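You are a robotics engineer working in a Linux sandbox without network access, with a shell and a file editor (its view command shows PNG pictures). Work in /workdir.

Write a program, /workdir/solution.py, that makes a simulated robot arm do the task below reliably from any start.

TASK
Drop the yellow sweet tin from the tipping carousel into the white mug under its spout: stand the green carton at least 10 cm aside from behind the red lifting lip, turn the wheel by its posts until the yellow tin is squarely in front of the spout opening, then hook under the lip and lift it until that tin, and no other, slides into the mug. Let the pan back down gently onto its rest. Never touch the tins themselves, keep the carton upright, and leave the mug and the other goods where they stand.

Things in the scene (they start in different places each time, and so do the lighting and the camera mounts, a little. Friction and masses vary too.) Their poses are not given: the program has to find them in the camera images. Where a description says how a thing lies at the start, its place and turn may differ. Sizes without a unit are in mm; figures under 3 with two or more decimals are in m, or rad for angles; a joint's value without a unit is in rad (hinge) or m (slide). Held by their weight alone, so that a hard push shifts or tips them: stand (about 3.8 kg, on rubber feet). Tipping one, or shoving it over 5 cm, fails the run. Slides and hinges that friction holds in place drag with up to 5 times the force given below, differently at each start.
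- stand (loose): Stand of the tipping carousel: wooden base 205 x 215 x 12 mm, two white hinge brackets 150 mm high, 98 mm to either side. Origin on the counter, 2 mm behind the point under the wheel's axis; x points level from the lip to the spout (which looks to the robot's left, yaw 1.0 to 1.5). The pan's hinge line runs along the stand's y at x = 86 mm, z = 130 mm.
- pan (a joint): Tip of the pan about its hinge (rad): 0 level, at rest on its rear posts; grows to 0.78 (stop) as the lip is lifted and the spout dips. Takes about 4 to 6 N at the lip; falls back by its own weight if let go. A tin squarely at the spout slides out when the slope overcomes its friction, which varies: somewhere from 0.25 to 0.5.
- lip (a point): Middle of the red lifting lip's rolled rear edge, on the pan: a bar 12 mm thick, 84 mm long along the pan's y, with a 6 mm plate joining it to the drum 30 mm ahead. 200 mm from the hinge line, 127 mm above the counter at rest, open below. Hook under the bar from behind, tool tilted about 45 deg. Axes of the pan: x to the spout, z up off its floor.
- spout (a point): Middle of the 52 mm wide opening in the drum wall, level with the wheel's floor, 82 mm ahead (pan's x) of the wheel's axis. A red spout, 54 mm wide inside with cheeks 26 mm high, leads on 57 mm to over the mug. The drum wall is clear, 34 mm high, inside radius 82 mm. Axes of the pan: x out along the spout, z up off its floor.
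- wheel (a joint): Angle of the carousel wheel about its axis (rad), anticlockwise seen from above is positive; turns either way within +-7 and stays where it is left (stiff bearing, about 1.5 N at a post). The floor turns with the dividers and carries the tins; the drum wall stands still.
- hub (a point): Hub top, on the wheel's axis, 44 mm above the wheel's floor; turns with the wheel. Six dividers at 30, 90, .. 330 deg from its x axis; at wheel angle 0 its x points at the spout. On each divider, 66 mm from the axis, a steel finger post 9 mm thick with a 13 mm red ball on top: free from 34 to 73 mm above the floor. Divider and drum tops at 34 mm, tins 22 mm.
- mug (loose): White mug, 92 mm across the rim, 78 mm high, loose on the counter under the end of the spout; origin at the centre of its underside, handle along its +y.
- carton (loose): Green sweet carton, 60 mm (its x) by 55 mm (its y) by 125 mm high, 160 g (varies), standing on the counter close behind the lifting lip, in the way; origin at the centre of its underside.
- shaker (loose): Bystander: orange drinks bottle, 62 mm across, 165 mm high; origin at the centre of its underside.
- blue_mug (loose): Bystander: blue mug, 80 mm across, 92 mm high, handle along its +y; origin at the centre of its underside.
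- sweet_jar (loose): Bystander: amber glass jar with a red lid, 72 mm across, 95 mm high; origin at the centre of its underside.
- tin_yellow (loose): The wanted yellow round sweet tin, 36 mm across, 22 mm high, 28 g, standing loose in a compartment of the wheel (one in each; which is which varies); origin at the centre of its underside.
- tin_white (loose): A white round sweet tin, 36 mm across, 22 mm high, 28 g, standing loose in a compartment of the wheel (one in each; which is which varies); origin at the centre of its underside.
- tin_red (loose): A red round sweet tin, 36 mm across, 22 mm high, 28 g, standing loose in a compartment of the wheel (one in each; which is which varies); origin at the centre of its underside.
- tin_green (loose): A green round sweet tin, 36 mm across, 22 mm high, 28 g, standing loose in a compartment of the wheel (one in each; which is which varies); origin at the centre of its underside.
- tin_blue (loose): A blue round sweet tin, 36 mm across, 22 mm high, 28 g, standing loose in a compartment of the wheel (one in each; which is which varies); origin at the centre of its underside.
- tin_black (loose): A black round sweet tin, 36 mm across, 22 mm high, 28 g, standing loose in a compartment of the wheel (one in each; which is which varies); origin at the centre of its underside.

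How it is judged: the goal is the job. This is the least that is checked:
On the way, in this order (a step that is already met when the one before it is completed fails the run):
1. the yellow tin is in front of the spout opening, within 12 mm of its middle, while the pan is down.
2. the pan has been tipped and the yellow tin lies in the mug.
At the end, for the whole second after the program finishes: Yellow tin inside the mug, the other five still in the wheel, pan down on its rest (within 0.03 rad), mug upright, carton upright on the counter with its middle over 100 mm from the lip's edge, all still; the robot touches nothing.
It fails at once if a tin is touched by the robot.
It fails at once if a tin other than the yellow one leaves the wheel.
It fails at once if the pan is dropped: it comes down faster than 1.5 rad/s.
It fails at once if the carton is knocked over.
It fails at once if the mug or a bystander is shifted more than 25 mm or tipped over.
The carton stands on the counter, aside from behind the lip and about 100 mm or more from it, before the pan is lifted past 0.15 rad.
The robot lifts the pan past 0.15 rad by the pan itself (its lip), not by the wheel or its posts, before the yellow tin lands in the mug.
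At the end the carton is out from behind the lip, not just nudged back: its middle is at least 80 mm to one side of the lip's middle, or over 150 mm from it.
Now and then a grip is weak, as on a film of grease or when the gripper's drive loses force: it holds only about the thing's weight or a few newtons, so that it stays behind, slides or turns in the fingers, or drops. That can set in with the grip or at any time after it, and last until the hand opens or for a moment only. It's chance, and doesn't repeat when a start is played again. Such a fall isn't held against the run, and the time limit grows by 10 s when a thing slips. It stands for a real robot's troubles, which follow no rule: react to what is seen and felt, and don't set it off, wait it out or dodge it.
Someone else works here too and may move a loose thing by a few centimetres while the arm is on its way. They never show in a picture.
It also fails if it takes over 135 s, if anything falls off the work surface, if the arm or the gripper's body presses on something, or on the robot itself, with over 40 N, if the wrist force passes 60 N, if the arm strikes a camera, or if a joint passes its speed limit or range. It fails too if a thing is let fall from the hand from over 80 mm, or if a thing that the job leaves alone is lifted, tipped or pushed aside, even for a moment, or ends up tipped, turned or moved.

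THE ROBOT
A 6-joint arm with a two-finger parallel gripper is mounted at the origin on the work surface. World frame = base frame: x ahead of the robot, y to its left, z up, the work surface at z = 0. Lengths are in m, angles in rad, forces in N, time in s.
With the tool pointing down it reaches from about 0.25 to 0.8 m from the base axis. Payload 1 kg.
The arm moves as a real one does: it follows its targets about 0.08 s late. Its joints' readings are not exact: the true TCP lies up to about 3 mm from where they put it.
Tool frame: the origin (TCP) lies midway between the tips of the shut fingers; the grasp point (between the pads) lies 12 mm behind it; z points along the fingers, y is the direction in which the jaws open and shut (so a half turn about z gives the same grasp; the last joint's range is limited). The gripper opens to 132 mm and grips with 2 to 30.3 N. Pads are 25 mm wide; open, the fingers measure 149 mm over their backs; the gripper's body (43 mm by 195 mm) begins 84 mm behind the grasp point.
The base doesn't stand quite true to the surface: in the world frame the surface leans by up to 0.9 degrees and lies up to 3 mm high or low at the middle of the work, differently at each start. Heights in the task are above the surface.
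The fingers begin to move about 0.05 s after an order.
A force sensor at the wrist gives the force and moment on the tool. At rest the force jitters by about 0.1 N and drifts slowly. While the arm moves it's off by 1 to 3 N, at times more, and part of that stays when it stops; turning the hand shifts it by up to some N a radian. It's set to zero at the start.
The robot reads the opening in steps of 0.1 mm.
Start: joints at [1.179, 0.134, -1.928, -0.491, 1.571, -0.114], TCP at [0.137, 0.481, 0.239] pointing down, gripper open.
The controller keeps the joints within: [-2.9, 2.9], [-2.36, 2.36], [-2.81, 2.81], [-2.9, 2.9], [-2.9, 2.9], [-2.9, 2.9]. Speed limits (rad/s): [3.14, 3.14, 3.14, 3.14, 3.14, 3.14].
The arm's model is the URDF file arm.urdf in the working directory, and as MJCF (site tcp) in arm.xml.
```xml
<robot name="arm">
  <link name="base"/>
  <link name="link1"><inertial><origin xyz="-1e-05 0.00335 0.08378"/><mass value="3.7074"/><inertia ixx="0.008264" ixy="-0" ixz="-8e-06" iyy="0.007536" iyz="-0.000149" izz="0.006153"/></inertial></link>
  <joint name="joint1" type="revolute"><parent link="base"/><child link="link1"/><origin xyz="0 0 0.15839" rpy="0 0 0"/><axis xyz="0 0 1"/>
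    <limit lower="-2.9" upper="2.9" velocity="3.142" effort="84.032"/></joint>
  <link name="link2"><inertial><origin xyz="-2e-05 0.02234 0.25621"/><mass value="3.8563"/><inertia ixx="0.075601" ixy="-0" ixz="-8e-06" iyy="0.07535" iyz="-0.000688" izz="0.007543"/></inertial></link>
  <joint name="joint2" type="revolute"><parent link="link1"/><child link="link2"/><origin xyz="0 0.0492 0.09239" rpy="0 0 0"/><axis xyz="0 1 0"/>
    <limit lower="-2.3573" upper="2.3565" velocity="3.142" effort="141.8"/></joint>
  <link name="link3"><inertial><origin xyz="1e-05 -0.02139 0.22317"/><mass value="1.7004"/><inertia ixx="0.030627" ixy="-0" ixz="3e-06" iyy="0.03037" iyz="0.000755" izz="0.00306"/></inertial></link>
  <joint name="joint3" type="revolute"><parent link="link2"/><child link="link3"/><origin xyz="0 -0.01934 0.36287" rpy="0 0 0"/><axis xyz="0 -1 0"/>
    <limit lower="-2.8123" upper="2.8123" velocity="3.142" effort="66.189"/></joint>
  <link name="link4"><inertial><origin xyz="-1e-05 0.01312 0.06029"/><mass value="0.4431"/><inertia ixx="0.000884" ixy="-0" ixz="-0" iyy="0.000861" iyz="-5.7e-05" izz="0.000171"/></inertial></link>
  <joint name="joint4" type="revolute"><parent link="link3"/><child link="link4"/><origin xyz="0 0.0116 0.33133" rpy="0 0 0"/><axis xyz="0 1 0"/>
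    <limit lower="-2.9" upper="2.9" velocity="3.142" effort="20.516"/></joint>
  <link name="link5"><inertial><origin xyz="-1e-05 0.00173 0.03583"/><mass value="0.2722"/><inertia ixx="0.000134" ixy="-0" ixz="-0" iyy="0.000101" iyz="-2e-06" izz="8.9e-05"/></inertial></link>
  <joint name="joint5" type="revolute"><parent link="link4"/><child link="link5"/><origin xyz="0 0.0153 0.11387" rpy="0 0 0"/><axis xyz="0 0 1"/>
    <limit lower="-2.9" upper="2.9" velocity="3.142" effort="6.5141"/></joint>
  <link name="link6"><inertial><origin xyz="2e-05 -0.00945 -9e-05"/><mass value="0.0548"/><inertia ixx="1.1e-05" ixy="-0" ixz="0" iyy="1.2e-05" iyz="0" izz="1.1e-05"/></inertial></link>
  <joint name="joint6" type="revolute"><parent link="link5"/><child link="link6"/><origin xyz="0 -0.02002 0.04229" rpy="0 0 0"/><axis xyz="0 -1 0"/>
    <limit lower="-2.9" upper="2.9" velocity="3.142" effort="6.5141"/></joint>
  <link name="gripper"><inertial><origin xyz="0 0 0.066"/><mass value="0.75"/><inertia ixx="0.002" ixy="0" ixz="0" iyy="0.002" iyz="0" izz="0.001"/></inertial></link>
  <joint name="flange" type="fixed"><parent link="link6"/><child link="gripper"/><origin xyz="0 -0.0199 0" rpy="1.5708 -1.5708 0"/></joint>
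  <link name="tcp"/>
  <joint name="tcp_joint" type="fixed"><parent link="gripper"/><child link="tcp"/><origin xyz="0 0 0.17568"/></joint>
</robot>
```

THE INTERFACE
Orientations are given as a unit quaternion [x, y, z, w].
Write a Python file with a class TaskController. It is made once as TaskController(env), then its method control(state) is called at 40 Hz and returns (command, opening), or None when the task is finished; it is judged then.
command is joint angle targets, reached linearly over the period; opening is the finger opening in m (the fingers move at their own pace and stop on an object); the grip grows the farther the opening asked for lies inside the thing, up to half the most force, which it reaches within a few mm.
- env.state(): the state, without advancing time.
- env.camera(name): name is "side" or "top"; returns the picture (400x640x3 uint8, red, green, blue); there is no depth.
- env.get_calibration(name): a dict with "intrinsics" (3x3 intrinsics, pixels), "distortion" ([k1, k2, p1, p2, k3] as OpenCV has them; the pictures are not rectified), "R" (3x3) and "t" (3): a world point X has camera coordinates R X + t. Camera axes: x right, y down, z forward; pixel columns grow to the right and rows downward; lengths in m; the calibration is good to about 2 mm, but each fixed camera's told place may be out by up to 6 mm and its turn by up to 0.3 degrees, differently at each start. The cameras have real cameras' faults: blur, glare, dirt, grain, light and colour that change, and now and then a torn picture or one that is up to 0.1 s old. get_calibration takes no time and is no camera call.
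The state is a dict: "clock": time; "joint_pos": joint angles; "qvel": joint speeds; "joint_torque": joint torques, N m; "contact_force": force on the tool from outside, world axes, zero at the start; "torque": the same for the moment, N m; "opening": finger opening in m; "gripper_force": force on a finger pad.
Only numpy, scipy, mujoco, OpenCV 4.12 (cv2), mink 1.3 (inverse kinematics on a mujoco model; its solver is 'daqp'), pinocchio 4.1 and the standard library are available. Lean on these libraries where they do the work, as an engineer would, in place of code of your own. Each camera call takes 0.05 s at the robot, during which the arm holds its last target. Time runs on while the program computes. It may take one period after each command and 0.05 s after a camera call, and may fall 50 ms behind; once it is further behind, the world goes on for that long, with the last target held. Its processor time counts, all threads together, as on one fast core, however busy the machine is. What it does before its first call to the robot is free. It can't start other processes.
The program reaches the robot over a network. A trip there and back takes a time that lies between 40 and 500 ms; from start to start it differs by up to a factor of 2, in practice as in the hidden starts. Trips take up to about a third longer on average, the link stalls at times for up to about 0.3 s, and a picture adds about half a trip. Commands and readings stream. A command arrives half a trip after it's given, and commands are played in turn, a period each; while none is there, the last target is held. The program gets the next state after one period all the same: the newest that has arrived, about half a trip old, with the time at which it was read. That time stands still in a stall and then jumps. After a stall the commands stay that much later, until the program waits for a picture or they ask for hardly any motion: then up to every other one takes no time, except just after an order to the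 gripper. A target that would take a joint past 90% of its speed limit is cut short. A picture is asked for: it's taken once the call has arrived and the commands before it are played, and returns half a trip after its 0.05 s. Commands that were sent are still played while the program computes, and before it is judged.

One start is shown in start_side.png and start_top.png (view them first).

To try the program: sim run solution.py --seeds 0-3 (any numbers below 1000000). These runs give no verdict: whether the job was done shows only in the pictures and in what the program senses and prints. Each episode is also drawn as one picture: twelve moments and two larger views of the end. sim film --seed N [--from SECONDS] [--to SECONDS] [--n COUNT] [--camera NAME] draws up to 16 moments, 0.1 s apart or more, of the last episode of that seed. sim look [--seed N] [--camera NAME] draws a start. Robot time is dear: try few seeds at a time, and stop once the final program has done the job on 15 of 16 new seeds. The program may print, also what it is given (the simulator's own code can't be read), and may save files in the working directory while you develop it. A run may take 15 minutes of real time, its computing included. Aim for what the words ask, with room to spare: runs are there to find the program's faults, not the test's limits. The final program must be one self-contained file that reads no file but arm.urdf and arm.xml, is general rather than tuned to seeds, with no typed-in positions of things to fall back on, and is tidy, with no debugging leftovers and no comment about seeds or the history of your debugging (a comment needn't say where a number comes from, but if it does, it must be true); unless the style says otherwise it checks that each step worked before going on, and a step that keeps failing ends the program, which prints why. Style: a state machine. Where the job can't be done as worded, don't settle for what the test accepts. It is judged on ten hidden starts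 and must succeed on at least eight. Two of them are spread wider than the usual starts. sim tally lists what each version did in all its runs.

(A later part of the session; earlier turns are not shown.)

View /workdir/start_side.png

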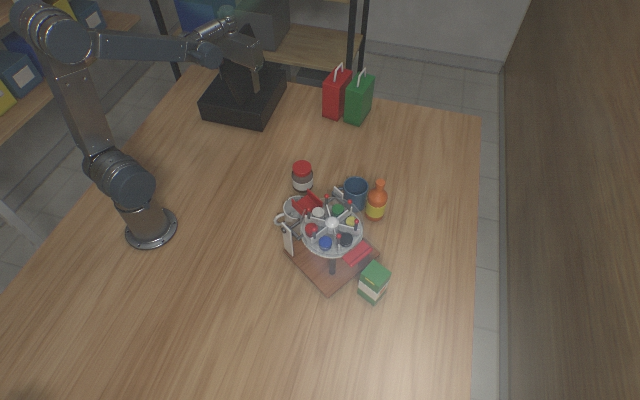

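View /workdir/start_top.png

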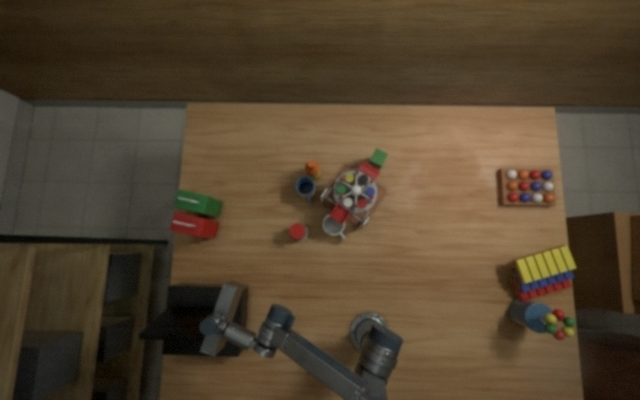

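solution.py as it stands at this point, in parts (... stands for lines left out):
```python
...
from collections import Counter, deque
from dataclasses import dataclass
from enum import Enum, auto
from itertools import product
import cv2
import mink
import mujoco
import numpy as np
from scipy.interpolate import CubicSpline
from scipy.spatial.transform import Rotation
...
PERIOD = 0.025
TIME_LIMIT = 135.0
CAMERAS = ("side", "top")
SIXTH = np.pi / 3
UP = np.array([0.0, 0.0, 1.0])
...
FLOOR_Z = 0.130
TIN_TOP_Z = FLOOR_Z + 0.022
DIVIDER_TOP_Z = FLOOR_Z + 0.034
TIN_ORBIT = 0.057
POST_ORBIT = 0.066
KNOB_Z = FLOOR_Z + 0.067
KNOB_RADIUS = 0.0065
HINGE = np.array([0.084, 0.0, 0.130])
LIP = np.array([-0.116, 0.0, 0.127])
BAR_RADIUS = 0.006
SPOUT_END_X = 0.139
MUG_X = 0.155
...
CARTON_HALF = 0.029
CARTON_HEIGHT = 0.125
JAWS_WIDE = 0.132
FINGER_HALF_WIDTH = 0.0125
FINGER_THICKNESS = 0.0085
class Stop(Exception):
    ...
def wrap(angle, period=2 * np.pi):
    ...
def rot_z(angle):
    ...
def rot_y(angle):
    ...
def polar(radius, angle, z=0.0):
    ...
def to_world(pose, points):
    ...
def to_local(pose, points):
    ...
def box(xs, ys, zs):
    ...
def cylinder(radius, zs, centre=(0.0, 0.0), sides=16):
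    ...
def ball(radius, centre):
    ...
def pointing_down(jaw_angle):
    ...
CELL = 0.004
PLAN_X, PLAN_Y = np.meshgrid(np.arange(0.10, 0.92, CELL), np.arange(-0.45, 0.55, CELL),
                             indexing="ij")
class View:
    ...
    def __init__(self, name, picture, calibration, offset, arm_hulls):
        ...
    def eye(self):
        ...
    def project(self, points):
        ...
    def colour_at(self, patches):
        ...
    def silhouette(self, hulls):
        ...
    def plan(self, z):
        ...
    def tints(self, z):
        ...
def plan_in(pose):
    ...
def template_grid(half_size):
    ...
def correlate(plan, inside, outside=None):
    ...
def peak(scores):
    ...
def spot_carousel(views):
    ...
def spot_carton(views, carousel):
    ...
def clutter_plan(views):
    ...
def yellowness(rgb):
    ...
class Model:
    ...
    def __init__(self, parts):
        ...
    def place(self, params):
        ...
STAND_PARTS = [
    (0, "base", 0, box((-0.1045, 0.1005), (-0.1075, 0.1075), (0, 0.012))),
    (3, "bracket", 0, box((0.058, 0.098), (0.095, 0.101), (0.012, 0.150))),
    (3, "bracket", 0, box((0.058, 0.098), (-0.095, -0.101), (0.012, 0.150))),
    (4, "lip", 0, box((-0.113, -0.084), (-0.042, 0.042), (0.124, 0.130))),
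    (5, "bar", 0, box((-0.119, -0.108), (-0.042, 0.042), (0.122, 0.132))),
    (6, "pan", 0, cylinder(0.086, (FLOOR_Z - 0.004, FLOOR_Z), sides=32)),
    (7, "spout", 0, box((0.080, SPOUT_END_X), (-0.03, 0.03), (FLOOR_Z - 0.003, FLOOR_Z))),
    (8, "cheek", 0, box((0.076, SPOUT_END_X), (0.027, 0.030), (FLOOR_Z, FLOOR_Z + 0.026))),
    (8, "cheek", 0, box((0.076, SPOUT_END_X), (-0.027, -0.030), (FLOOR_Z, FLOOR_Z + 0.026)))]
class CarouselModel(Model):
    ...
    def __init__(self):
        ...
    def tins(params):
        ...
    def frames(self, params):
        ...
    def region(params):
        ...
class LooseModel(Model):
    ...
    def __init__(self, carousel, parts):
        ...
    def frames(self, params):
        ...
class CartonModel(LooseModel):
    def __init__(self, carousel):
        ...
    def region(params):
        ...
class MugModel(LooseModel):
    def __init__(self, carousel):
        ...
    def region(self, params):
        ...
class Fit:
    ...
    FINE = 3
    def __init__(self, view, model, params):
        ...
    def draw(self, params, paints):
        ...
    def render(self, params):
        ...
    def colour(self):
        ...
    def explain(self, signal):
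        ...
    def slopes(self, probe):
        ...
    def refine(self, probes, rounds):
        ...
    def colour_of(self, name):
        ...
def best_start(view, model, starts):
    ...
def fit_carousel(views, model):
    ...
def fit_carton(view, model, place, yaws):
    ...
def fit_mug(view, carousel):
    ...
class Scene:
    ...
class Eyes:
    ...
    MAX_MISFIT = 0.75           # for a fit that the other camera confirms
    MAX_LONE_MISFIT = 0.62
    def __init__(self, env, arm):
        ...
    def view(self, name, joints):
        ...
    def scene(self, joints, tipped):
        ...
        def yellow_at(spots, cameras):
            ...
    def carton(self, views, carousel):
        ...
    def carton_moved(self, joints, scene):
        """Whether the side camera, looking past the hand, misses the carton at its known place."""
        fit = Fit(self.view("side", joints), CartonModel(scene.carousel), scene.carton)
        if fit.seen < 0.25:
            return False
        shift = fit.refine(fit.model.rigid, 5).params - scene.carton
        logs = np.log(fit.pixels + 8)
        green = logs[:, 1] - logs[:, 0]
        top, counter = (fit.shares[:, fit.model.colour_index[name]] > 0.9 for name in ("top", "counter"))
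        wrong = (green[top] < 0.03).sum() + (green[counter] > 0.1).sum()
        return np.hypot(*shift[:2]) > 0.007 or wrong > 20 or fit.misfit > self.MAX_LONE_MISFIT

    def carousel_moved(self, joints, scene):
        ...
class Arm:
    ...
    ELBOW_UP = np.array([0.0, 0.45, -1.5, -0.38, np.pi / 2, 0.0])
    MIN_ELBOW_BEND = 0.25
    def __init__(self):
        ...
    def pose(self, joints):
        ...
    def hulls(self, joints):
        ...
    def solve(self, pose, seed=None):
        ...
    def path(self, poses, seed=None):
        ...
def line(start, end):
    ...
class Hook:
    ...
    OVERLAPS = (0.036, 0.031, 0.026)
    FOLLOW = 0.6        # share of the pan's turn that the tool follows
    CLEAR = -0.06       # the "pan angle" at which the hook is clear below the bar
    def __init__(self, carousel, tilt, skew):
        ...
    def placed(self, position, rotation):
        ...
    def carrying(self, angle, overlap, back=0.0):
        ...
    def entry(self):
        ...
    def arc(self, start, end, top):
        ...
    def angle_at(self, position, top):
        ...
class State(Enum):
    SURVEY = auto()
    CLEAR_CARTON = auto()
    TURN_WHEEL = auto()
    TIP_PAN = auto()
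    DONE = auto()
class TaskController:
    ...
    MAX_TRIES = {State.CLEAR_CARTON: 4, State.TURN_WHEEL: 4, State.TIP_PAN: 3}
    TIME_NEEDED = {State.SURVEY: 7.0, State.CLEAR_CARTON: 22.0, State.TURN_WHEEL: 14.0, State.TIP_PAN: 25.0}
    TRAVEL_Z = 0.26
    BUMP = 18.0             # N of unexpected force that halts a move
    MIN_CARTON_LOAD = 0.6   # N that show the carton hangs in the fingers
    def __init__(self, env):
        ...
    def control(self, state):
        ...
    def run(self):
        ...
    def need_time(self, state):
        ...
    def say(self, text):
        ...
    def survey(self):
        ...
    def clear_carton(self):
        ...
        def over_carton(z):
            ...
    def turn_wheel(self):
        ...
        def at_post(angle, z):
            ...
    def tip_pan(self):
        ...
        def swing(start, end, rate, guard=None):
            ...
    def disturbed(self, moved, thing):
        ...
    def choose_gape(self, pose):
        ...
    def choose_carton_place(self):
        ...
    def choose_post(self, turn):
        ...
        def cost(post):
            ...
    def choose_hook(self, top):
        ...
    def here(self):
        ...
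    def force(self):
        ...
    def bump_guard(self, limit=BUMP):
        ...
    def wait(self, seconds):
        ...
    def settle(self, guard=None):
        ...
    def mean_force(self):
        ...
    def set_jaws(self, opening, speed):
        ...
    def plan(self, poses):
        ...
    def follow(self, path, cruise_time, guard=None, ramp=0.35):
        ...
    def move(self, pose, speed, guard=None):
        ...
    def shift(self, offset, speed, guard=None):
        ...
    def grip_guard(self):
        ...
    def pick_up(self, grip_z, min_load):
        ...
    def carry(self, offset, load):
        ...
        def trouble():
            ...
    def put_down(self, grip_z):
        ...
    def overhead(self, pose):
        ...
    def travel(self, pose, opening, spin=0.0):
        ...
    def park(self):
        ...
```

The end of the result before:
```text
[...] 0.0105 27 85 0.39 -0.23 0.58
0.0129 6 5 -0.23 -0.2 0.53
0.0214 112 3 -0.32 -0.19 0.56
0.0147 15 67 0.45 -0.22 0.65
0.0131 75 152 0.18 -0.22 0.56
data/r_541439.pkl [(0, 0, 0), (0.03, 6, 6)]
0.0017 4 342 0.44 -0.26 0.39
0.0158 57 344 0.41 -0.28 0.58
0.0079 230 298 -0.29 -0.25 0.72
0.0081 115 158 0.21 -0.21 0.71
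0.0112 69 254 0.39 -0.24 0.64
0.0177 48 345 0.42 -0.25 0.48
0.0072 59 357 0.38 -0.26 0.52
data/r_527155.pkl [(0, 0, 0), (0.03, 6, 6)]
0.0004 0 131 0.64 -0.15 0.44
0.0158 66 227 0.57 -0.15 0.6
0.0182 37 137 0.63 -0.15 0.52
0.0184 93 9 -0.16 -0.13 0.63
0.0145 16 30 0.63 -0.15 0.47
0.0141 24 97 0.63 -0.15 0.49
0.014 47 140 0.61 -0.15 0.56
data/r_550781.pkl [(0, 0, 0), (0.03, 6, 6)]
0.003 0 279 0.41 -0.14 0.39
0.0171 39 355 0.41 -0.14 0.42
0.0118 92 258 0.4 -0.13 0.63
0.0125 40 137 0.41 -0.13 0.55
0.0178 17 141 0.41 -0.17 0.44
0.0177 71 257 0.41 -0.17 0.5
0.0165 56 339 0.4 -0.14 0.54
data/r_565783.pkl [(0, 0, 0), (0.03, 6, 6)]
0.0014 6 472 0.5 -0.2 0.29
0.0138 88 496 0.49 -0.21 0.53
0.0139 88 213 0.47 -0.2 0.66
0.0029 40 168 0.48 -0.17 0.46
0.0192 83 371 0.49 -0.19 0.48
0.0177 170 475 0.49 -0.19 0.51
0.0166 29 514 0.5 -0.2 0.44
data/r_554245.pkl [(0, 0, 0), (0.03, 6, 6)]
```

```bash
cd /workdir; python - <<'E'
s=open('solution.py').read()
a="        return np.hypot(*shift[:2]) > 0.007 or wrong > 20 or fit.misfit > self.MAX_LONE_MISFIT"
assert a in s
s=s.replace(a,"        return (np.hypot(*shift[:2]) > 0.007 or wrong > 20 or top.sum() < 40\n                or fit.misfit > self.MAX_LONE_MISFIT)")
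open('solution.py','w').write(s)
E
sed -n '/^@dataclass/,$p' solution.py; awk 'length>115' solution.py
```

```bash
cd /workdir; cat solution.py devtail.py > dev.py; sim run dev.py --seeds 100-105 | grep -v drawn
```

```text
@dataclass
class Scene:
    carousel: np.ndarray    # the CarouselModel's parameters
    carton: np.ndarray      # x, y, yaw
    mug: np.ndarray         # x, y in the carousel's frame; None if hidden
    tin: np.ndarray         # yellow tin in the carousel's frame; None if it has left the wheel
    tin_on_spout: bool
    tin_in_mug: bool
    clutter: np.ndarray


class Eyes:
    """Turns pictures into a Scene."""

    MAX_MISFIT = 0.75           # for a fit that the other camera confirms
    MAX_LONE_MISFIT = 0.62

    def __init__(self, env, arm):
        self.env, self.arm, self.model = env, arm, CarouselModel()
        self.offsets = None     # per camera, the shift that makes it agree with the other one
        self.yellow = None      # how yellow the wanted tin looks

    def view(self, name, joints):
        offset = self.offsets[name] if self.offsets else np.zeros(3)
        return View(name, self.env.camera(name), self.env.get_calibration(name), offset,
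                    self.arm.hulls(joints))

    def scene(self, joints, tipped):
        """The scene, or a string that says what could not be made out."""
        views = [self.view(name, joints) for name in CAMERAS]
        fits = fit_carousel(views, self.model)
        if fits is None or max(fit.misfit for fit in fits) > self.MAX_MISFIT:
            return "the carousel cannot be made out"
        gap = fits[0].params - fits[1].params
        if np.hypot(*gap[:2]) > (0.007 if self.offsets else 0.03) or abs(gap[2:4]).max() > 0.09:
            return "the cameras disagree about the carousel"
        carousel = np.mean([fit.params for fit in fits], axis=0)
        if not self.offsets:
            self.offsets = {name: np.r_[(fit.params - carousel)[:2], 0.0] for name, fit in zip(CAMERAS, fits)}
            for name, view in zip(CAMERAS, views):
                view.t = view.t + view.R @ self.offsets[name]

        carton = self.carton(views, carousel)
        if carton is None:
            return "the carton is not seen standing upright"

        whites = [fit.colour_of("hub top") for fit in fits]
        scores = np.mean([yellowness(np.array([fit.colour_of(f"tin {k}") for k in range(6)]) * white.mean() / white)
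                          for fit, white in zip(fits, whites)], axis=0)
        tins = to_local(carousel, self.model.tins(carousel))
        if not tipped:
            if scores.max() < np.sort(scores)[-2] + 0.12:
                return "no tin stands out as yellow"
            self.yellow = scores.max()
        # Once the pan has been tipped, only the compartment at the spout can hold the wanted tin.
        wanted = tins[:, 0].argmax() if tipped else scores.argmax()

        def yellow_at(spots, cameras):
            patch = cylinder(0.009, [0.0], sides=8)
            looks = [yellowness(views[n].colour_at(to_world(carousel, spots[:, None] + patch))
                                * whites[n].mean() / whites[n]) for n in cameras]
            return tipped and np.mean(looks, axis=0).max() > 0.45 * self.yellow

        mug = fit_mug(views[1], carousel)
        grid = np.linspace(-0.02, 0.02, 7)
        return Scene(
            carousel, carton, mug,
            tin=tins[wanted] if scores[wanted] > 0.45 * self.yellow else None,
            tin_on_spout=yellow_at(box(np.arange(0.085, SPOUT_END_X, 0.006), [0], [TIN_TOP_Z]), (0, 1)),
            tin_in_mug=mug is not None and yellow_at(box(mug[0] + grid, mug[1] + grid, [0.025]), (1,)),
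            clutter=clutter_plan(views))

    def carton(self, views, carousel):
        place = spot_carton(views, carousel)
        if place is None:
            return None
        model = CartonModel(carousel)
        fits = [fit_carton(view, model, place, np.arange(4) * np.pi / 8) for view in views]
        if None in fits or max(fit.misfit for fit in fits) > self.MAX_MISFIT:
            return None
        gap = fits[1].params - fits[0].params
        if np.hypot(*gap[:2]) > 0.012:
            return None
        return fits[0].params + [gap[0] / 2, gap[1] / 2, wrap(gap[2], np.pi / 2) / 4]

    def carton_moved(self, joints, scene):
        """Whether the side camera, looking past the hand, misses the carton at its known place."""
        fit = Fit(self.view("side", joints), CartonModel(scene.carousel), scene.carton)
        if fit.seen < 0.25:
            return False
        shift = fit.refine(fit.model.rigid, 5).params - scene.carton
        logs = np.log(fit.pixels + 8)
        green = logs[:, 1] - logs[:, 0]
        top, counter = (fit.shares[:, fit.model.colour_index[name]] > 0.9 for name in ("top", "counter"))
        wrong = (green[top] < 0.03).sum() + (green[counter] > 0.1).sum()
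        return (np.hypot(*shift[:2]) > 0.007 or wrong > 20 or top.sum() < 40
                or fit.misfit > self.MAX_LONE_MISFIT)

    def carousel_moved(self, joints, scene):
        fit = Fit(self.view("side", joints), self.model, scene.carousel)
        if fit.seen < 0.3:
            return False
        shift = fit.refine(self.model.rigid[:2], 4).params - scene.carousel
        return np.hypot(*shift[:2]) > 0.006 or fit.misfit > self.MAX_LONE_MISFIT


# ----------------------------------------------------------------------------------------- arm

class Arm:
    """Kinematics.  A pose is (position, rotation matrix) of the TCP."""

    ELBOW_UP = np.array([0.0, 0.45, -1.5, -0.38, np.pi / 2, 0.0])
    MIN_ELBOW_BEND = 0.25

    def __init__(self):
        self.model = mujoco.MjModel.from_xml_path("arm.xml")
        self.config = mink.Configuration(self.model)
        self.task = mink.FrameTask("tcp", "site", position_cost=1.0, orientation_cost=0.3)
        self.joint_ball = ball(0.06, np.zeros(3))

    def pose(self, joints):
        self.config.update(joints)
        site = self.config.data.site("tcp")
        return site.xpos.copy(), site.xmat.reshape(3, 3).copy()

    def hulls(self, joints):
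        """Convex hulls that cover the arm."""
        position, rotation = self.pose(joints)
        knots = [self.config.data.body(f"link{n}").xpos for n in (2, 3, 4, 6)]
        links = [np.vstack([self.joint_ball + a, self.joint_ball + b]) for a, b in zip(knots, knots[1:])]
        hand = [box((-0.028, 0.028), (-0.104, 0.104), (-0.185, -0.088))]
        hand += [box((-0.017, 0.017), (side * 0.061, side * 0.080), (-0.096, 0.004)) for side in (-1, 1)]
        return links + [hull @ rotation.T + position for hull in hand]

    def solve(self, pose, seed=None):
        """Joints for a pose or its twin with the jaws swapped, whichever is nearer the seed.  None
        if out of reach.  The last joint's range is left to the caller."""
        position, rotation = pose
        if seed is None:
            seed = self.ELBOW_UP + np.eye(6)[0] * np.arctan2(position[1], position[0])
        if self.pose(seed)[1][:, 1] @ rotation[:, 1] < 0:
            rotation = rotation @ rot_z(np.pi)
        self.task.set_target(mink.SE3.from_rotation_and_translation(mink.SO3.from_matrix(rotation), position))
        for _ in range(25):
            step = mink.solve_ik(self.config, [self.task], 1.0, "daqp", damping=1e-6, limits=[])
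            self.config.integrate_inplace(step, 0.5 / max(abs(step).max(), 0.5))
            if abs(step).max() < 1e-3:
                joints = self.config.q
                allowed = (abs(joints) < self.model.jnt_range[:, 1] - 0.1)[:5].all()
                reached = np.linalg.norm(self.pose(joints)[0] - position) < 5e-4
                return joints if allowed and reached and joints[2] < -self.MIN_ELBOW_BEND else None
        return None

    def path(self, poses, seed=None):
        """Joints for a row of poses; None if one is out of reach."""
        rows = []
        for pose in poses:
            seed = self.solve(pose, seed)
            if seed is None:
                return None
            rows.append(seed)
        return np.array(rows)


def line(start, end):
    """Poses on the straight way between two poses, turning to the nearer of the end's twins."""
    twin = end[1] if start[1][:, 1] @ end[1][:, 1] >= 0 else end[1] @ rot_z(np.pi)
    turn = Rotation.from_matrix(twin @ start[1].T).as_rotvec()
    count = 3 + int(np.linalg.norm(end[0] - start[0]) / 0.03 + np.linalg.norm(turn) / 0.2)
    return [(start[0] + s * (end[0] - start[0]), Rotation.from_rotvec(s * turn).as_matrix() @ start[1])
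            for s in np.linspace(0, 1, count)]


class Hook:
    """Poses of the shut fingers as a hook under the lip's bar.  The tool leans by tilt from the
    vertical, and points skew away from the pan's x, which saves reach."""

    # Length of finger past the bar: going in, at the top, and back at rest.  Drawing the finger out
    # a little all the way makes its friction help bear the pan instead of wedging it.
    OVERLAPS = (0.036, 0.031, 0.026)
    FOLLOW = 0.6        # share of the pan's turn that the tool follows
    CLEAR = -0.06       # the "pan angle" at which the hook is clear below the bar

    def __init__(self, carousel, tilt, skew):
        self.carousel, self.tilt = carousel, tilt
        self.rotation = rot_z(skew) @ rot_y(-tilt) @ pointing_down(np.pi / 2)
        self.upright = rot_z(skew) @ pointing_down(np.pi / 2)

    def placed(self, position, rotation):
        return to_world(self.carousel, position), rot_z(self.carousel[2]) @ rotation

    def carrying(self, angle, overlap, back=0.0):
        """Pose in which the fingers' upper edge bears the bar with the pan tipped by angle."""
        rotation = rot_y(self.FOLLOW * max(angle, 0.0)) @ self.rotation
        across, jaws, along = rotation.T
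        normal = np.array([-along[2], 0.0, along[0]]) / np.hypot(along[0], along[2])
        thickness = FINGER_HALF_WIDTH * abs(across @ normal) + FINGER_THICKNESS * abs(jaws @ normal)
        bar = HINGE + rot_y(angle) @ (LIP - HINGE)
        tip = bar + overlap * along - (BAR_RADIUS + thickness) * normal
        return self.placed(tip - [back, 0.0, 0.0], rotation)

    def entry(self):
        """Poses above, behind and under the lip."""
        overlap = self.OVERLAPS[0]
        above = self.placed(LIP + [-0.036, 0.0, 0.06], self.upright)
        behind = self.carrying(self.CLEAR, overlap, back=overlap * np.sin(self.tilt) + 0.02)
        return above, behind, self.carrying(self.CLEAR, overlap)

    def arc(self, start, end, top):
        """Poses that take the pan from one angle to another, in a lift that goes up to top."""
        overlaps = self.OVERLAPS[0 if end > start else 2], self.OVERLAPS[1]
        return [self.carrying(angle, np.interp(angle, (self.CLEAR, top), overlaps))
                for angle in np.linspace(start, end, 9)]

    def angle_at(self, position, top):
        return min(np.linspace(self.CLEAR, top, 100),
                   key=lambda angle: np.linalg.norm(self.carrying(angle, self.OVERLAPS[1])[0] - position))


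# ---------------------------------------------------------------------------------- controller

class State(Enum):
    SURVEY = auto()
    CLEAR_CARTON = auto()
    TURN_WHEEL = auto()
    TIP_PAN = auto()
    DONE = auto()


class TaskController:
    """Each state is a generator that yields once per control period and returns the next state."""

    MAX_TRIES = {State.CLEAR_CARTON: 4, State.TURN_WHEEL: 4, State.TIP_PAN: 3}
    TIME_NEEDED = {State.SURVEY: 7.0, State.CLEAR_CARTON: 22.0, State.TURN_WHEEL: 14.0, State.TIP_PAN: 25.0}
    TRAVEL_Z = 0.26
    BUMP = 18.0             # N of unexpected force that halts a move
    MIN_CARTON_LOAD = 0.6   # N that show the carton hangs in the fingers

    def __init__(self, env):
        self.arm = Arm()
        self.eyes = Eyes(env, self.arm)
        self.state = self.command = self.scene = None
        self.opening = JAWS_WIDE
        self.tries = Counter()
        self.tips = 0
        self.alarms = {}        # thing -> where it was believed to be when it seemed to have moved
        self.last_post = None   # angle about the wheel's axis at which the hand last left a post
        self.machine = self.run()

    def control(self, state):
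        self.state = state
        if self.command is None:
            self.command = np.array(state["joint_pos"])
        try:
            next(self.machine)
        except StopIteration:
            return None
        return self.command.copy(), self.opening

    def run(self):
        handlers = {State.SURVEY: self.survey, State.CLEAR_CARTON: self.clear_carton,
                    State.TURN_WHEEL: self.turn_wheel, State.TIP_PAN: self.tip_pan}
        state = State.SURVEY
        try:
            while state is not State.DONE:
                self.tries[state] += 1
                if self.tries[state] > self.MAX_TRIES.get(state, np.inf):
                    raise Stop(f"{state.name} has failed {self.MAX_TRIES[state]} times")
                self.need_time(state)
                state = yield from handlers[state]()
        except Stop as reason:
            self.say(f"stopped: {reason}")

    def need_time(self, state):
        if self.state["clock"] + self.TIME_NEEDED[state] > TIME_LIMIT:
            raise Stop(f"no time is left for {state.name}")

    def say(self, text):
        print(f"[{self.state['clock']:5.1f} s] {text}")

    # ------------------------------------------------------------------------------ states

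    def survey(self):
        """Looks at the scene with the arm out of the way, and picks the next job."""
        if self.scene is not None:
            yield from self.park()
        for _ in range(5):
            scene = self.eyes.scene(self.command, tipped=self.tips > 0)
            yield
            if isinstance(scene, Scene):
                break
            self.say(f"{scene}; looking again")
            self.need_time(State.SURVEY)
        else:
            raise Stop(scene)
        self.scene = scene

        aside = to_local(scene.carousel, [*scene.carton[:2], 0.0])[1]
        tin = "out of the wheel" if scene.tin is None else f"at {np.round(scene.tin[:2] * 1000)} mm"
        self.say(f"carton {abs(aside) * 1000:.0f} mm aside, yellow tin {tin}")
        if abs(aside) < 0.14:
            return State.CLEAR_CARTON
        if scene.tin is None and not scene.tin_on_spout:
            self.say("done: the yellow tin lies in the mug" if scene.tin_in_mug else
                     "finished: the yellow tin has gone down the spout, but cannot be seen in the mug")
            return State.DONE
        tolerance = 0.005 if self.tries[State.TURN_WHEEL] < 2 else 0.007
        if not scene.tin_on_spout and (scene.tin[0] < 0 or abs(scene.tin[1]) > tolerance):
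            return State.TURN_WHEEL
        if scene.mug is not None and np.hypot(scene.mug[0] - MUG_X, scene.mug[1]) > 0.035:
            raise Stop("the mug does not stand under the spout")
        return State.TIP_PAN

    def clear_carton(self):
        """Takes the carton from above and stands it beside the carousel."""
        hover_z, grip_z = CARTON_HEIGHT + 0.035, 0.075
        scene = self.scene

        def over_carton(z):
< truncated lines 320-344 >
....SURVEY

    def turn_wheel(self):
        """Cages a post's ball between the jaws and leads it round until the tin faces the spout."""
        hover_z, work_z = FLOOR_Z + 0.098, FLOOR_Z + 0.050
        wide, caged = 0.044, 0.0145
        scene = self.scene
        turn = -np.arctan2(scene.tin[1], scene.tin[0])
        start = self.choose_post(turn)

        def at_post(angle, z):
            return np.r_[scene.carousel[:2], 0.0] + polar(POST_ORBIT, angle, z), pointing_down(angle + np.pi / 2)

        self.say(f"turning the wheel by {np.degrees(turn):.0f} deg")
        yield from self.travel(at_post(start, hover_z), wide, spin=turn)
        if (yield from self.disturbed(self.eyes.carousel_moved, "carousel")):
            return State.SURVEY
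        self.last_post = None
        if (yield from self.move(at_post(start, work_z), 0.05, self.bump_guard())):
            guard = self.bump_guard()
            yield from self.set_jaws(caged, 0.04)
            # The wrist gives under the bearing's drag, so a second leg makes up what the first lacks.
            hand, lacking = start, turn
            for _ in range(2):
                angles = np.linspace(hand, hand + lacking, 3 + int(abs(lacking) / 0.15))
                arc = self.plan([at_post(angle, work_z) for angle in angles])
                if not (yield from self.follow(arc, abs(lacking) / 0.75, guard)):
                    break
                position, rotation = self.arm.pose(self.state["joint_pos"])
                x, y, _ = position - (KNOB_Z - work_z) * rotation[:, 2] - np.r_[scene.carousel[:2], 0.0]
                play = np.sign(turn) * (caged / 2 - KNOB_RADIUS) / POST_ORBIT
                hand, lacking = angles[-1], wrap(start + turn + play - np.arctan2(y, x))
            else:
                self.last_post = start + turn
            yield from self.set_jaws(0.034, 0.1)
            yield from self.settle()
        if self.last_post is None:
            self.say("the hand met resistance at the wheel")
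        yield from self.shift((hover_z - self.here()[0][2]) * UP, 0.12)
        return State.SURVEY

    def tip_pan(self):
        """Hooks under the lip, lifts the pan, and lets it back down the same way."""
        top = 0.72 if self.tips else 0.66
        hook = self.choose_hook(top)
        above, behind, under = hook.entry()
        yield from self.travel(above, 0.0)
        if (yield from self.disturbed(self.eyes.carousel_moved, "carousel")):
            return State.SURVEY

        def swing(start, end, rate, guard=None):
            return self.follow(self.plan(hook.arc(start, end, top)), abs(end - start) / rate, guard)

        if ((yield from self.move(behind, 0.08, self.bump_guard()))
                and (yield from self.move(under, 0.04, self.bump_guard()))):
            free = yield from self.mean_force()
            guard = self.bump_guard(25.0)
            if (yield from swing(hook.CLEAR, 0.18, 0.2, guard)):
                load = (free - (yield from self.mean_force()))[2]
                self.say(f"the lip bears {load:.1f} N on the hook")
                if load > 1.0:
                    self.tips += 1
                    if not (yield from swing(0.18, top, 0.11, guard)):
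                        self.say("the pan resists being lifted further")
                    yield from self.wait(1.0)
            reached = hook.angle_at(self.here()[0], top)
            if reached > 0.15:
                yield from swing(reached, 0.15, 0.25)
            yield from swing(min(reached, 0.15), hook.CLEAR, 0.14)
            yield from self.move(behind, 0.08)
        else:
            self.say("the hook met something on its way under the lip")
            yield from self.shift(to_world([0, 0, self.scene.carousel[2]], [-0.015, 0, 0]), 0.05)
        yield from self.move(above, 0.12)
        return State.SURVEY

    def disturbed(self, moved, thing):
        """A last look from just above a thing.  It does not count if it raised an alarm before and
        the survey then found the thing in the same place."""
        yield from self.settle()
        place = getattr(self.scene, thing)[:2]
        if np.linalg.norm(place - self.alarms.get(thing, np.inf)) < 0.003 or not moved(self.command, self.scene):
            return False
        self.say(f"the {thing} seems to have been moved")
        self.alarms[thing] = place
        return True

    # ----------------------------------------------------------------------------- choices

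    def choose_gape(self, pose):
        """The widest opening at which the fingers, coming down at a pose, pass clear of lip and drum."""
        for gape in np.arange(JAWS_WIDE, 0.08, -0.008):
            reach = gape / 2 + FINGER_THICKNESS
            corners = box((-FINGER_HALF_WIDTH, FINGER_HALF_WIDTH), (-reach, -gape / 2, gape / 2, reach), [0])
            x, y, _ = to_local(self.scene.carousel, corners @ pose[1].T + pose[0]).T
            if not ((x > -0.134) & (x < 0) & (abs(y) < 0.054) | (np.hypot(x, y) < 0.098)).any():
                break
        return gape

    def choose_carton_place(self):
        """The reachable place beside the carousel with the least clutter on the way and around."""
        carousel = self.scene.carousel
        x0, y0, _ = to_local(carousel, [*self.scene.carton[:2], 0.0])
        x, y = plan_in(carousel)
        clutter = self.scene.clutter & (np.hypot(x - x0, y - y0) > 0.06)
        clutter &= (x < -0.135) | (abs(y) > 0.125)
        options = []
        for side in (1, -1):
            for back in (0.015, 0.06):
                goal = np.array([min(x0, -0.15) - back, side * 0.18, 0.0])
                swept = np.logical_or.reduce([np.hypot(x - p[0], y - p[1]) < 0.09
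                                              for p in np.linspace([x0, y0, 0.0], goal, 5)[2:]])
                place = to_world(carousel, goal)
                if self.arm.path([(place + z * UP, pointing_down(0.0)) for z in (0.16, 0.06)]) is not None:
                    cost = max((clutter & swept).sum() - 20, 0) + 100 * (abs(np.hypot(*place[:2]) - 0.5) + back)
                    options.append((cost, *place[:2]))
        if not options:
            raise Stop("no place for the carton is within reach")
        return np.array(min(options)[1:])

    def choose_post(self, turn):
        """The angle about the wheel's axis at which to take a post."""
        carousel = self.scene.carousel
        posts = carousel[3] + (np.arange(6) + 0.5) * SIXTH
        if self.last_post is not None and abs(turn) < 0.4 and abs(wrap(posts - self.last_post)).min() < 0.2:
            # Going on from the same spot cancels the cameras' offset from the arm.
            return self.last_post

        def cost(post):
            middle = post + turn / 2
            joints = self.arm.solve((np.r_[carousel[:2], self.TRAVEL_Z], pointing_down(middle + np.pi / 2)))
            if joints is None:
                raise Stop("the wheel is out of reach")
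            push_to_spout = np.sign(turn) * np.sin(carousel[2] - middle)
            return abs(wrap(joints[5], np.pi)) + 0.1 * push_to_spout

        return min(posts, key=cost)

    def choose_hook(self, top):
        """The hook nearest to a plain 45 deg that the arm reaches with its elbow well bent."""
        leans = ((45, 0), (45, 12), (43, 22), (41, 30), (40, 38), (39, 46), (36, 52))
        for bend, (tilt, skew), side in product((0.45, 0.3), leans, (-1, 1)):
            hook = Hook(self.scene.carousel[:3], np.radians(tilt), side * np.radians(skew))
            path = self.arm.path([*hook.entry(), *hook.arc(hook.CLEAR, top, top)[4::4]])
            if path is not None and path[:, 2].max() < -bend:
                self.say(f"hooking the lip with the tool tilted {tilt} deg and skewed {side * skew} deg")
                return hook
        raise Stop("the lip is out of reach")

    # ------------------------------------------------------------------------------ motion

    def here(self):
        return self.arm.pose(self.command)

    def force(self):
        return np.array(self.state["contact_force"])

    def bump_guard(self, limit=BUMP):
        before = self.force()
        return lambda: np.linalg.norm(self.force() - before) > limit

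    def wait(self, seconds):
        for _ in range(round(seconds / PERIOD)):
            yield

    def settle(self, guard=None):
        """Waits until the readings show arm and jaws at rest at their targets; False if the guard trips."""
        recent, clock = deque(maxlen=6), None
        for _ in range(round(2.0 / PERIOD)):
            yield
            if guard and guard():
                return False
            state = self.state
            if state["clock"] == clock:
                continue
            clock = state["clock"]
            recent.append(np.r_[state["joint_pos"], 3 * state["opening"]])
            still = len(recent) == recent.maxlen and np.ptp(recent, axis=0).max() < 6e-4
            arrived = abs(state["joint_pos"] - self.command).max() < 0.013
            jaws_done = abs(state["opening"] - self.opening) < 0.002 or (
                state["gripper_force"] > 0.5 and state["opening"] > self.opening)
            if still and arrived and jaws_done:
                break
        return True

    def mean_force(self):
        samples = []
        for _ in range(8):
            yield
            samples.append(self.force())
        return np.mean(samples, axis=0)

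    def set_jaws(self, opening, speed):
        for self.opening in np.linspace(self.opening, opening, 2 + int(abs(opening - self.opening) / speed / PERIOD)):
            yield

    def plan(self, poses):
        path = self.arm.path(poses, self.command)
        if path is None or abs(path[:, 5]).max() > 2.88:
            raise Stop("a move leaves the arm's reach")
        path[0] = self.command
        return path

    def follow(self, path, cruise_time, guard=None, ramp=0.35):
        """Runs through evenly spaced joint rows with smooth ramps at both ends.  A guarded move
        waits for its readings; if the guard trips, the arm returns to where that was felt."""
        spline = CubicSpline(np.linspace(0, 1, len(path)), path)
        cruise_time = max(cruise_time, abs(np.diff(path, axis=0)).max() * (len(path) - 1) / 1.4, ramp)
        times = np.arange(PERIOD, cruise_time + ramp, PERIOD)
        speed = np.sin(np.minimum(np.minimum(times, cruise_time + ramp - times) / ramp, 1) * np.pi / 2) ** 2
        for self.command in spline(np.cumsum(speed) / speed.sum()):
            yield
            if guard and guard():
                break
        else:
            if guard is None or (yield from self.settle(guard)):
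                return True
        felt = np.array(self.state["joint_pos"])
        yield from self.follow(np.array([self.command, felt]), abs(felt - self.command).max() / 0.3)
        yield from self.settle()
        return False

    def move(self, pose, speed, guard=None):
        start = self.here()
        return self.follow(self.plan(line(start, pose)), np.linalg.norm(pose[0] - start[0]) / speed, guard)

    def shift(self, offset, speed, guard=None):
        position, rotation = self.here()
        return self.move((position + offset, rotation), speed, guard)

    def grip_guard(self):
        width = self.state["opening"]
        return lambda: self.state["gripper_force"] < 6.0 or abs(self.state["opening"] - width) > 0.003

    def pick_up(self, grip_z, min_load):
        """Grips the carton and lifts it just clear of the counter, so that it would not topple if it
        fell.  Returns the load felt, or lets go again and returns None."""
        empty = yield from self.mean_force()
        yield from self.set_jaws(0.072, 0.2)
        yield from self.set_jaws(0.046, 0.04)
        yield from self.settle()
        width = self.state["opening"]
        if abs(width - 2 * CARTON_HALF) > 0.007:
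            self.say(f"the jaws closed to {width * 1000:.0f} mm, not on the carton's sides")
        else:
            firm = yield from self.shift(0.010 * UP, 0.02, self.grip_guard())
            load = (empty - (yield from self.mean_force()))[2]
            self.say(f"carton gripped at {width * 1000:.1f} mm, load {load:.1f} N")
            if firm and load > min_load:
                return load
            self.say("the grip is weak; letting go")
        yield from self.put_down(grip_z)
        return None

    def carry(self, offset, load):
        """Moves the held carton level; False if it is caught, or its grip or its weight is lost."""
        weak, bumped = self.grip_guard(), self.bump_guard(10.0)
        hanging = (yield from self.mean_force())[2]
        recent = deque([hanging] * 10, maxlen=10)

        def trouble():
            recent.append(self.force()[2])
            return weak() or bumped() or np.median(recent) - hanging > max(0.75 * load, 1.0)

        return (yield from self.shift(offset, 0.06, trouble))

    def put_down(self, grip_z):
        """Lowers the carton slowly until the counter takes its weight, and lets go."""
        hanging = yield from self.mean_force()
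        depth = self.here()[0][2] - grip_z + 0.002
        yield from self.shift(-depth * UP, 0.005, lambda: (self.force() - hanging)[2] > 3.0)
        yield from self.set_jaws(0.075, 0.05)
        yield from self.settle()

    def overhead(self, pose):
        """The pose at travelling height above a pose, drawn in to where the arm reaches that high."""
        position, rotation = pose
        return np.r_[position[:2] * min(1.0, 0.73 / np.hypot(*position[:2])), self.TRAVEL_Z], rotation

    def travel(self, pose, opening, spin=0.0):
        """Goes up, across above everything, and down to a pose with the tool upright.  The last
        joint is left room for the tool to spin about the vertical afterwards."""
        if self.here()[0][2] < self.TRAVEL_Z - 0.005:
            yield from self.move(self.overhead(self.here()), 0.25)
        self.opening = opening
        goal = self.arm.solve(self.overhead(pose))
        if goal is None:
            raise Stop("a move leaves the arm's reach")
        goal[5] = wrap(goal[5] - spin / 2, np.pi) + spin / 2
        yield from self.follow(np.array([self.command, goal]), 0.0, ramp=0.5)
        if pose[0][2] < self.TRAVEL_Z - 0.005:
            yield from self.move(pose, 0.2)

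    def park(self):
        """Draws the arm back and to the right of the carousel, out of both cameras' way."""
        bearing = np.arctan2(self.scene.carousel[1], self.scene.carousel[0]) - 0.75
        yield from self.travel((polar(0.34, bearing, self.TRAVEL_Z), pointing_down(bearing + np.pi / 2)), JAWS_WIDE)
        yield from self.wait(0.2)
        scores = np.mean([yellowness(np.array([fit.colour_of(f"tin {k}") for k in range(6)]) * white.mean() / white)
        for self.opening in np.linspace(self.opening, opening, 2 + int(abs(opening - self.opening) / speed / PERIOD)):
        yield from self.travel((polar(0.34, bearing, self.TRAVEL_Z), pointing_down(bearing + np.pi / 2)), JAWS_WIDE)
```

```text
seed 100: ran (83.55 s, 1.8 s of it while the program computed)
  peaks (forces smoothed over 0.04 s; joint_speed as a share of its limit): {'wrist_N': 10.73, 'joint_speed': 0.45}
  printed:
    [  1.4 s] carton 6 mm aside, yellow tin at [-31.  49.] mm
    [ 10.9 s] carton gripped at 55.0 mm, load 2.1 N
    [ 25.3 s] carton 184 mm aside, yellow tin at [-31.  49.] mm
    [ 25.3 s] turning the wheel by -122 deg
    [ 41.3 s] carton 184 mm aside, yellow tin at [57. -6.] mm
    [ 41.3 s] turning the wheel by 6 deg
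    [ 55.0 s] carton 184 mm aside, yellow tin at [57. -2.] mm
    [ 55.0 s] hooking the lip with the tool tilted 45 deg and skewed -12 deg
    [ 65.7 s] the lip bears 5.7 N on the hook
    [ 81.9 s] carton 184 mm aside, yellow tin out of the wheel
    [ 81.9 s] done: the yellow tin lies in the mug
    key 552025
seed 101: ran (64.33 s, 1.41 s of it while the program computed)
  peaks (forces smoothed over 0.04 s; joint_speed as a share of its limit): {'wrist_N': 8.23, 'joint_speed': 0.46}
  printed:
    [  1.1 s] carton 9 mm aside, yellow tin at [27. 50.] mm
    [ 10.3 s] carton gripped at 55.0 mm, load 1.1 N
    [ 24.1 s] carton 182 mm aside, yellow tin at [27. 50.] mm
    [ 24.1 s] turning the wheel by -61 deg
    [ 37.6 s] carton 182 mm aside, yellow tin at [56. -4.] mm
    [ 37.6 s] hooking the lip with the tool tilted 43 deg and skewed -22 deg
    [ 47.0 s] the lip bears 4.7 N on the hook
    [ 62.8 s] carton 180 mm aside, yellow tin out of the wheel
    [ 62.8 s] done: the yellow tin lies in the mug
    key 562535
seed 102: ran (72.37 s, 1.43 s of it while the program computed)
  peaks (forces smoothed over 0.04 s; joint_speed as a share of its limit): {'wrist_N': 8.53, 'joint_speed': 0.45}
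  printed:
    [  1.5 s] carton 14 mm aside, yellow tin at [-28. -49.] mm
    [ 11.4 s] carton gripped at 55.0 mm, load 2.1 N
    [ 26.4 s] carton 183 mm aside, yellow tin at [-28. -49.] mm
    [ 26.4 s] turning the wheel by 120 deg
    [ 43.5 s] carton 183 mm aside, yellow tin at [57.  5.] mm
    [ 43.5 s] hooking the lip with the tool tilted 45 deg and skewed 0 deg
    [ 54.1 s] the lip bears 4.5 N on the hook
    [ 70.6 s] carton 182 mm aside, yellow tin out of the wheel
    [ 70.6 s] done: the yellow tin lies in the mug
    key 530821
seed 103: ran (84.85 s, 1.82 s of it while the program computed)
  peaks (forces smoothed over 0.04 s; joint_speed as a share of its limit): {'wrist_N': 8.4, 'joint_speed': 0.48}
  printed:
    [  1.5 s] carton 3 mm aside, yellow tin at [ 28. -50.] mm
    [ 11.1 s] carton gripped at 55.0 mm, load 1.7 N
    [ 26.2 s] carton 173 mm aside, yellow tin at [ 29. -50.] mm
    [ 26.2 s] turning the wheel by 60 deg
    [ 41.3 s] carton 173 mm aside, yellow tin at [57. -6.] mm
    [ 41.3 s] turning the wheel by 7 deg
    [ 55.7 s] carton 173 mm aside, yellow tin at [58. -0.] mm
    [ 55.7 s] hooking the lip with the tool tilted 45 deg and skewed 0 deg
    [ 66.4 s] the lip bears 4.0 N on the hook
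    [ 83.1 s] carton 172 mm aside, yellow tin out of the wheel
    [ 83.1 s] finished: the yellow tin has gone down the spout, but cannot be seen in the mug
    key 534603
seed 104: ran (69.51 s, 1.49 s of it while the program computed)
  peaks (forces smoothed over 0.04 s; joint_speed as a share of its limit): {'wrist_N': 10.34, 'joint_speed': 0.45}
  printed:
    [  1.4 s] carton 6 mm aside, yellow tin at [28. 50.] mm
    [ 11.1 s] carton gripped at 55.0 mm, load 1.7 N
    [ 26.0 s] carton 182 mm aside, yellow tin at [28. 50.] mm
    [ 26.0 s] turning the wheel by -61 deg
    [ 41.0 s] carton 182 mm aside, yellow tin at [56. -3.] mm
    [ 41.0 s] hooking the lip with the tool tilted 45 deg and skewed 0 deg
    [ 51.5 s] the lip bears 4.4 N on the hook
    [ 67.8 s] carton 181 mm aside, yellow tin out of the wheel
    [ 67.8 s] done: the yellow tin lies in the mug
    key 554130
seed 105: ran (70.94 s, 1.39 s of it while the program computed)
  peaks (forces smoothed over 0.04 s; joint_speed as a share of its limit): {'wrist_N': 10.83, 'joint_speed': 0.46}
  printed:
    [  1.4 s] carton 12 mm aside, yellow tin at [-31. -49.] mm
    [ 10.9 s] carton gripped at 55.0 mm, load 1.9 N
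    [ 25.5 s] carton 178 mm aside, yellow tin at [-31. -50.] mm
    [ 25.5 s] turning the wheel by 122 deg
    [ 42.2 s] carton 177 mm aside, yellow tin at [57.  2.] mm
    [ 42.2 s] hooking the lip with the tool tilted 45 deg and skewed -12 deg
    [ 52.9 s] the lip bears 4.1 N on the hook
    [ 69.2 s] carton 179 mm aside, yellow tin out of the wheel
    [ 69.2 s] done: the yellow tin lies in the mug
    key 534459
6 run
```

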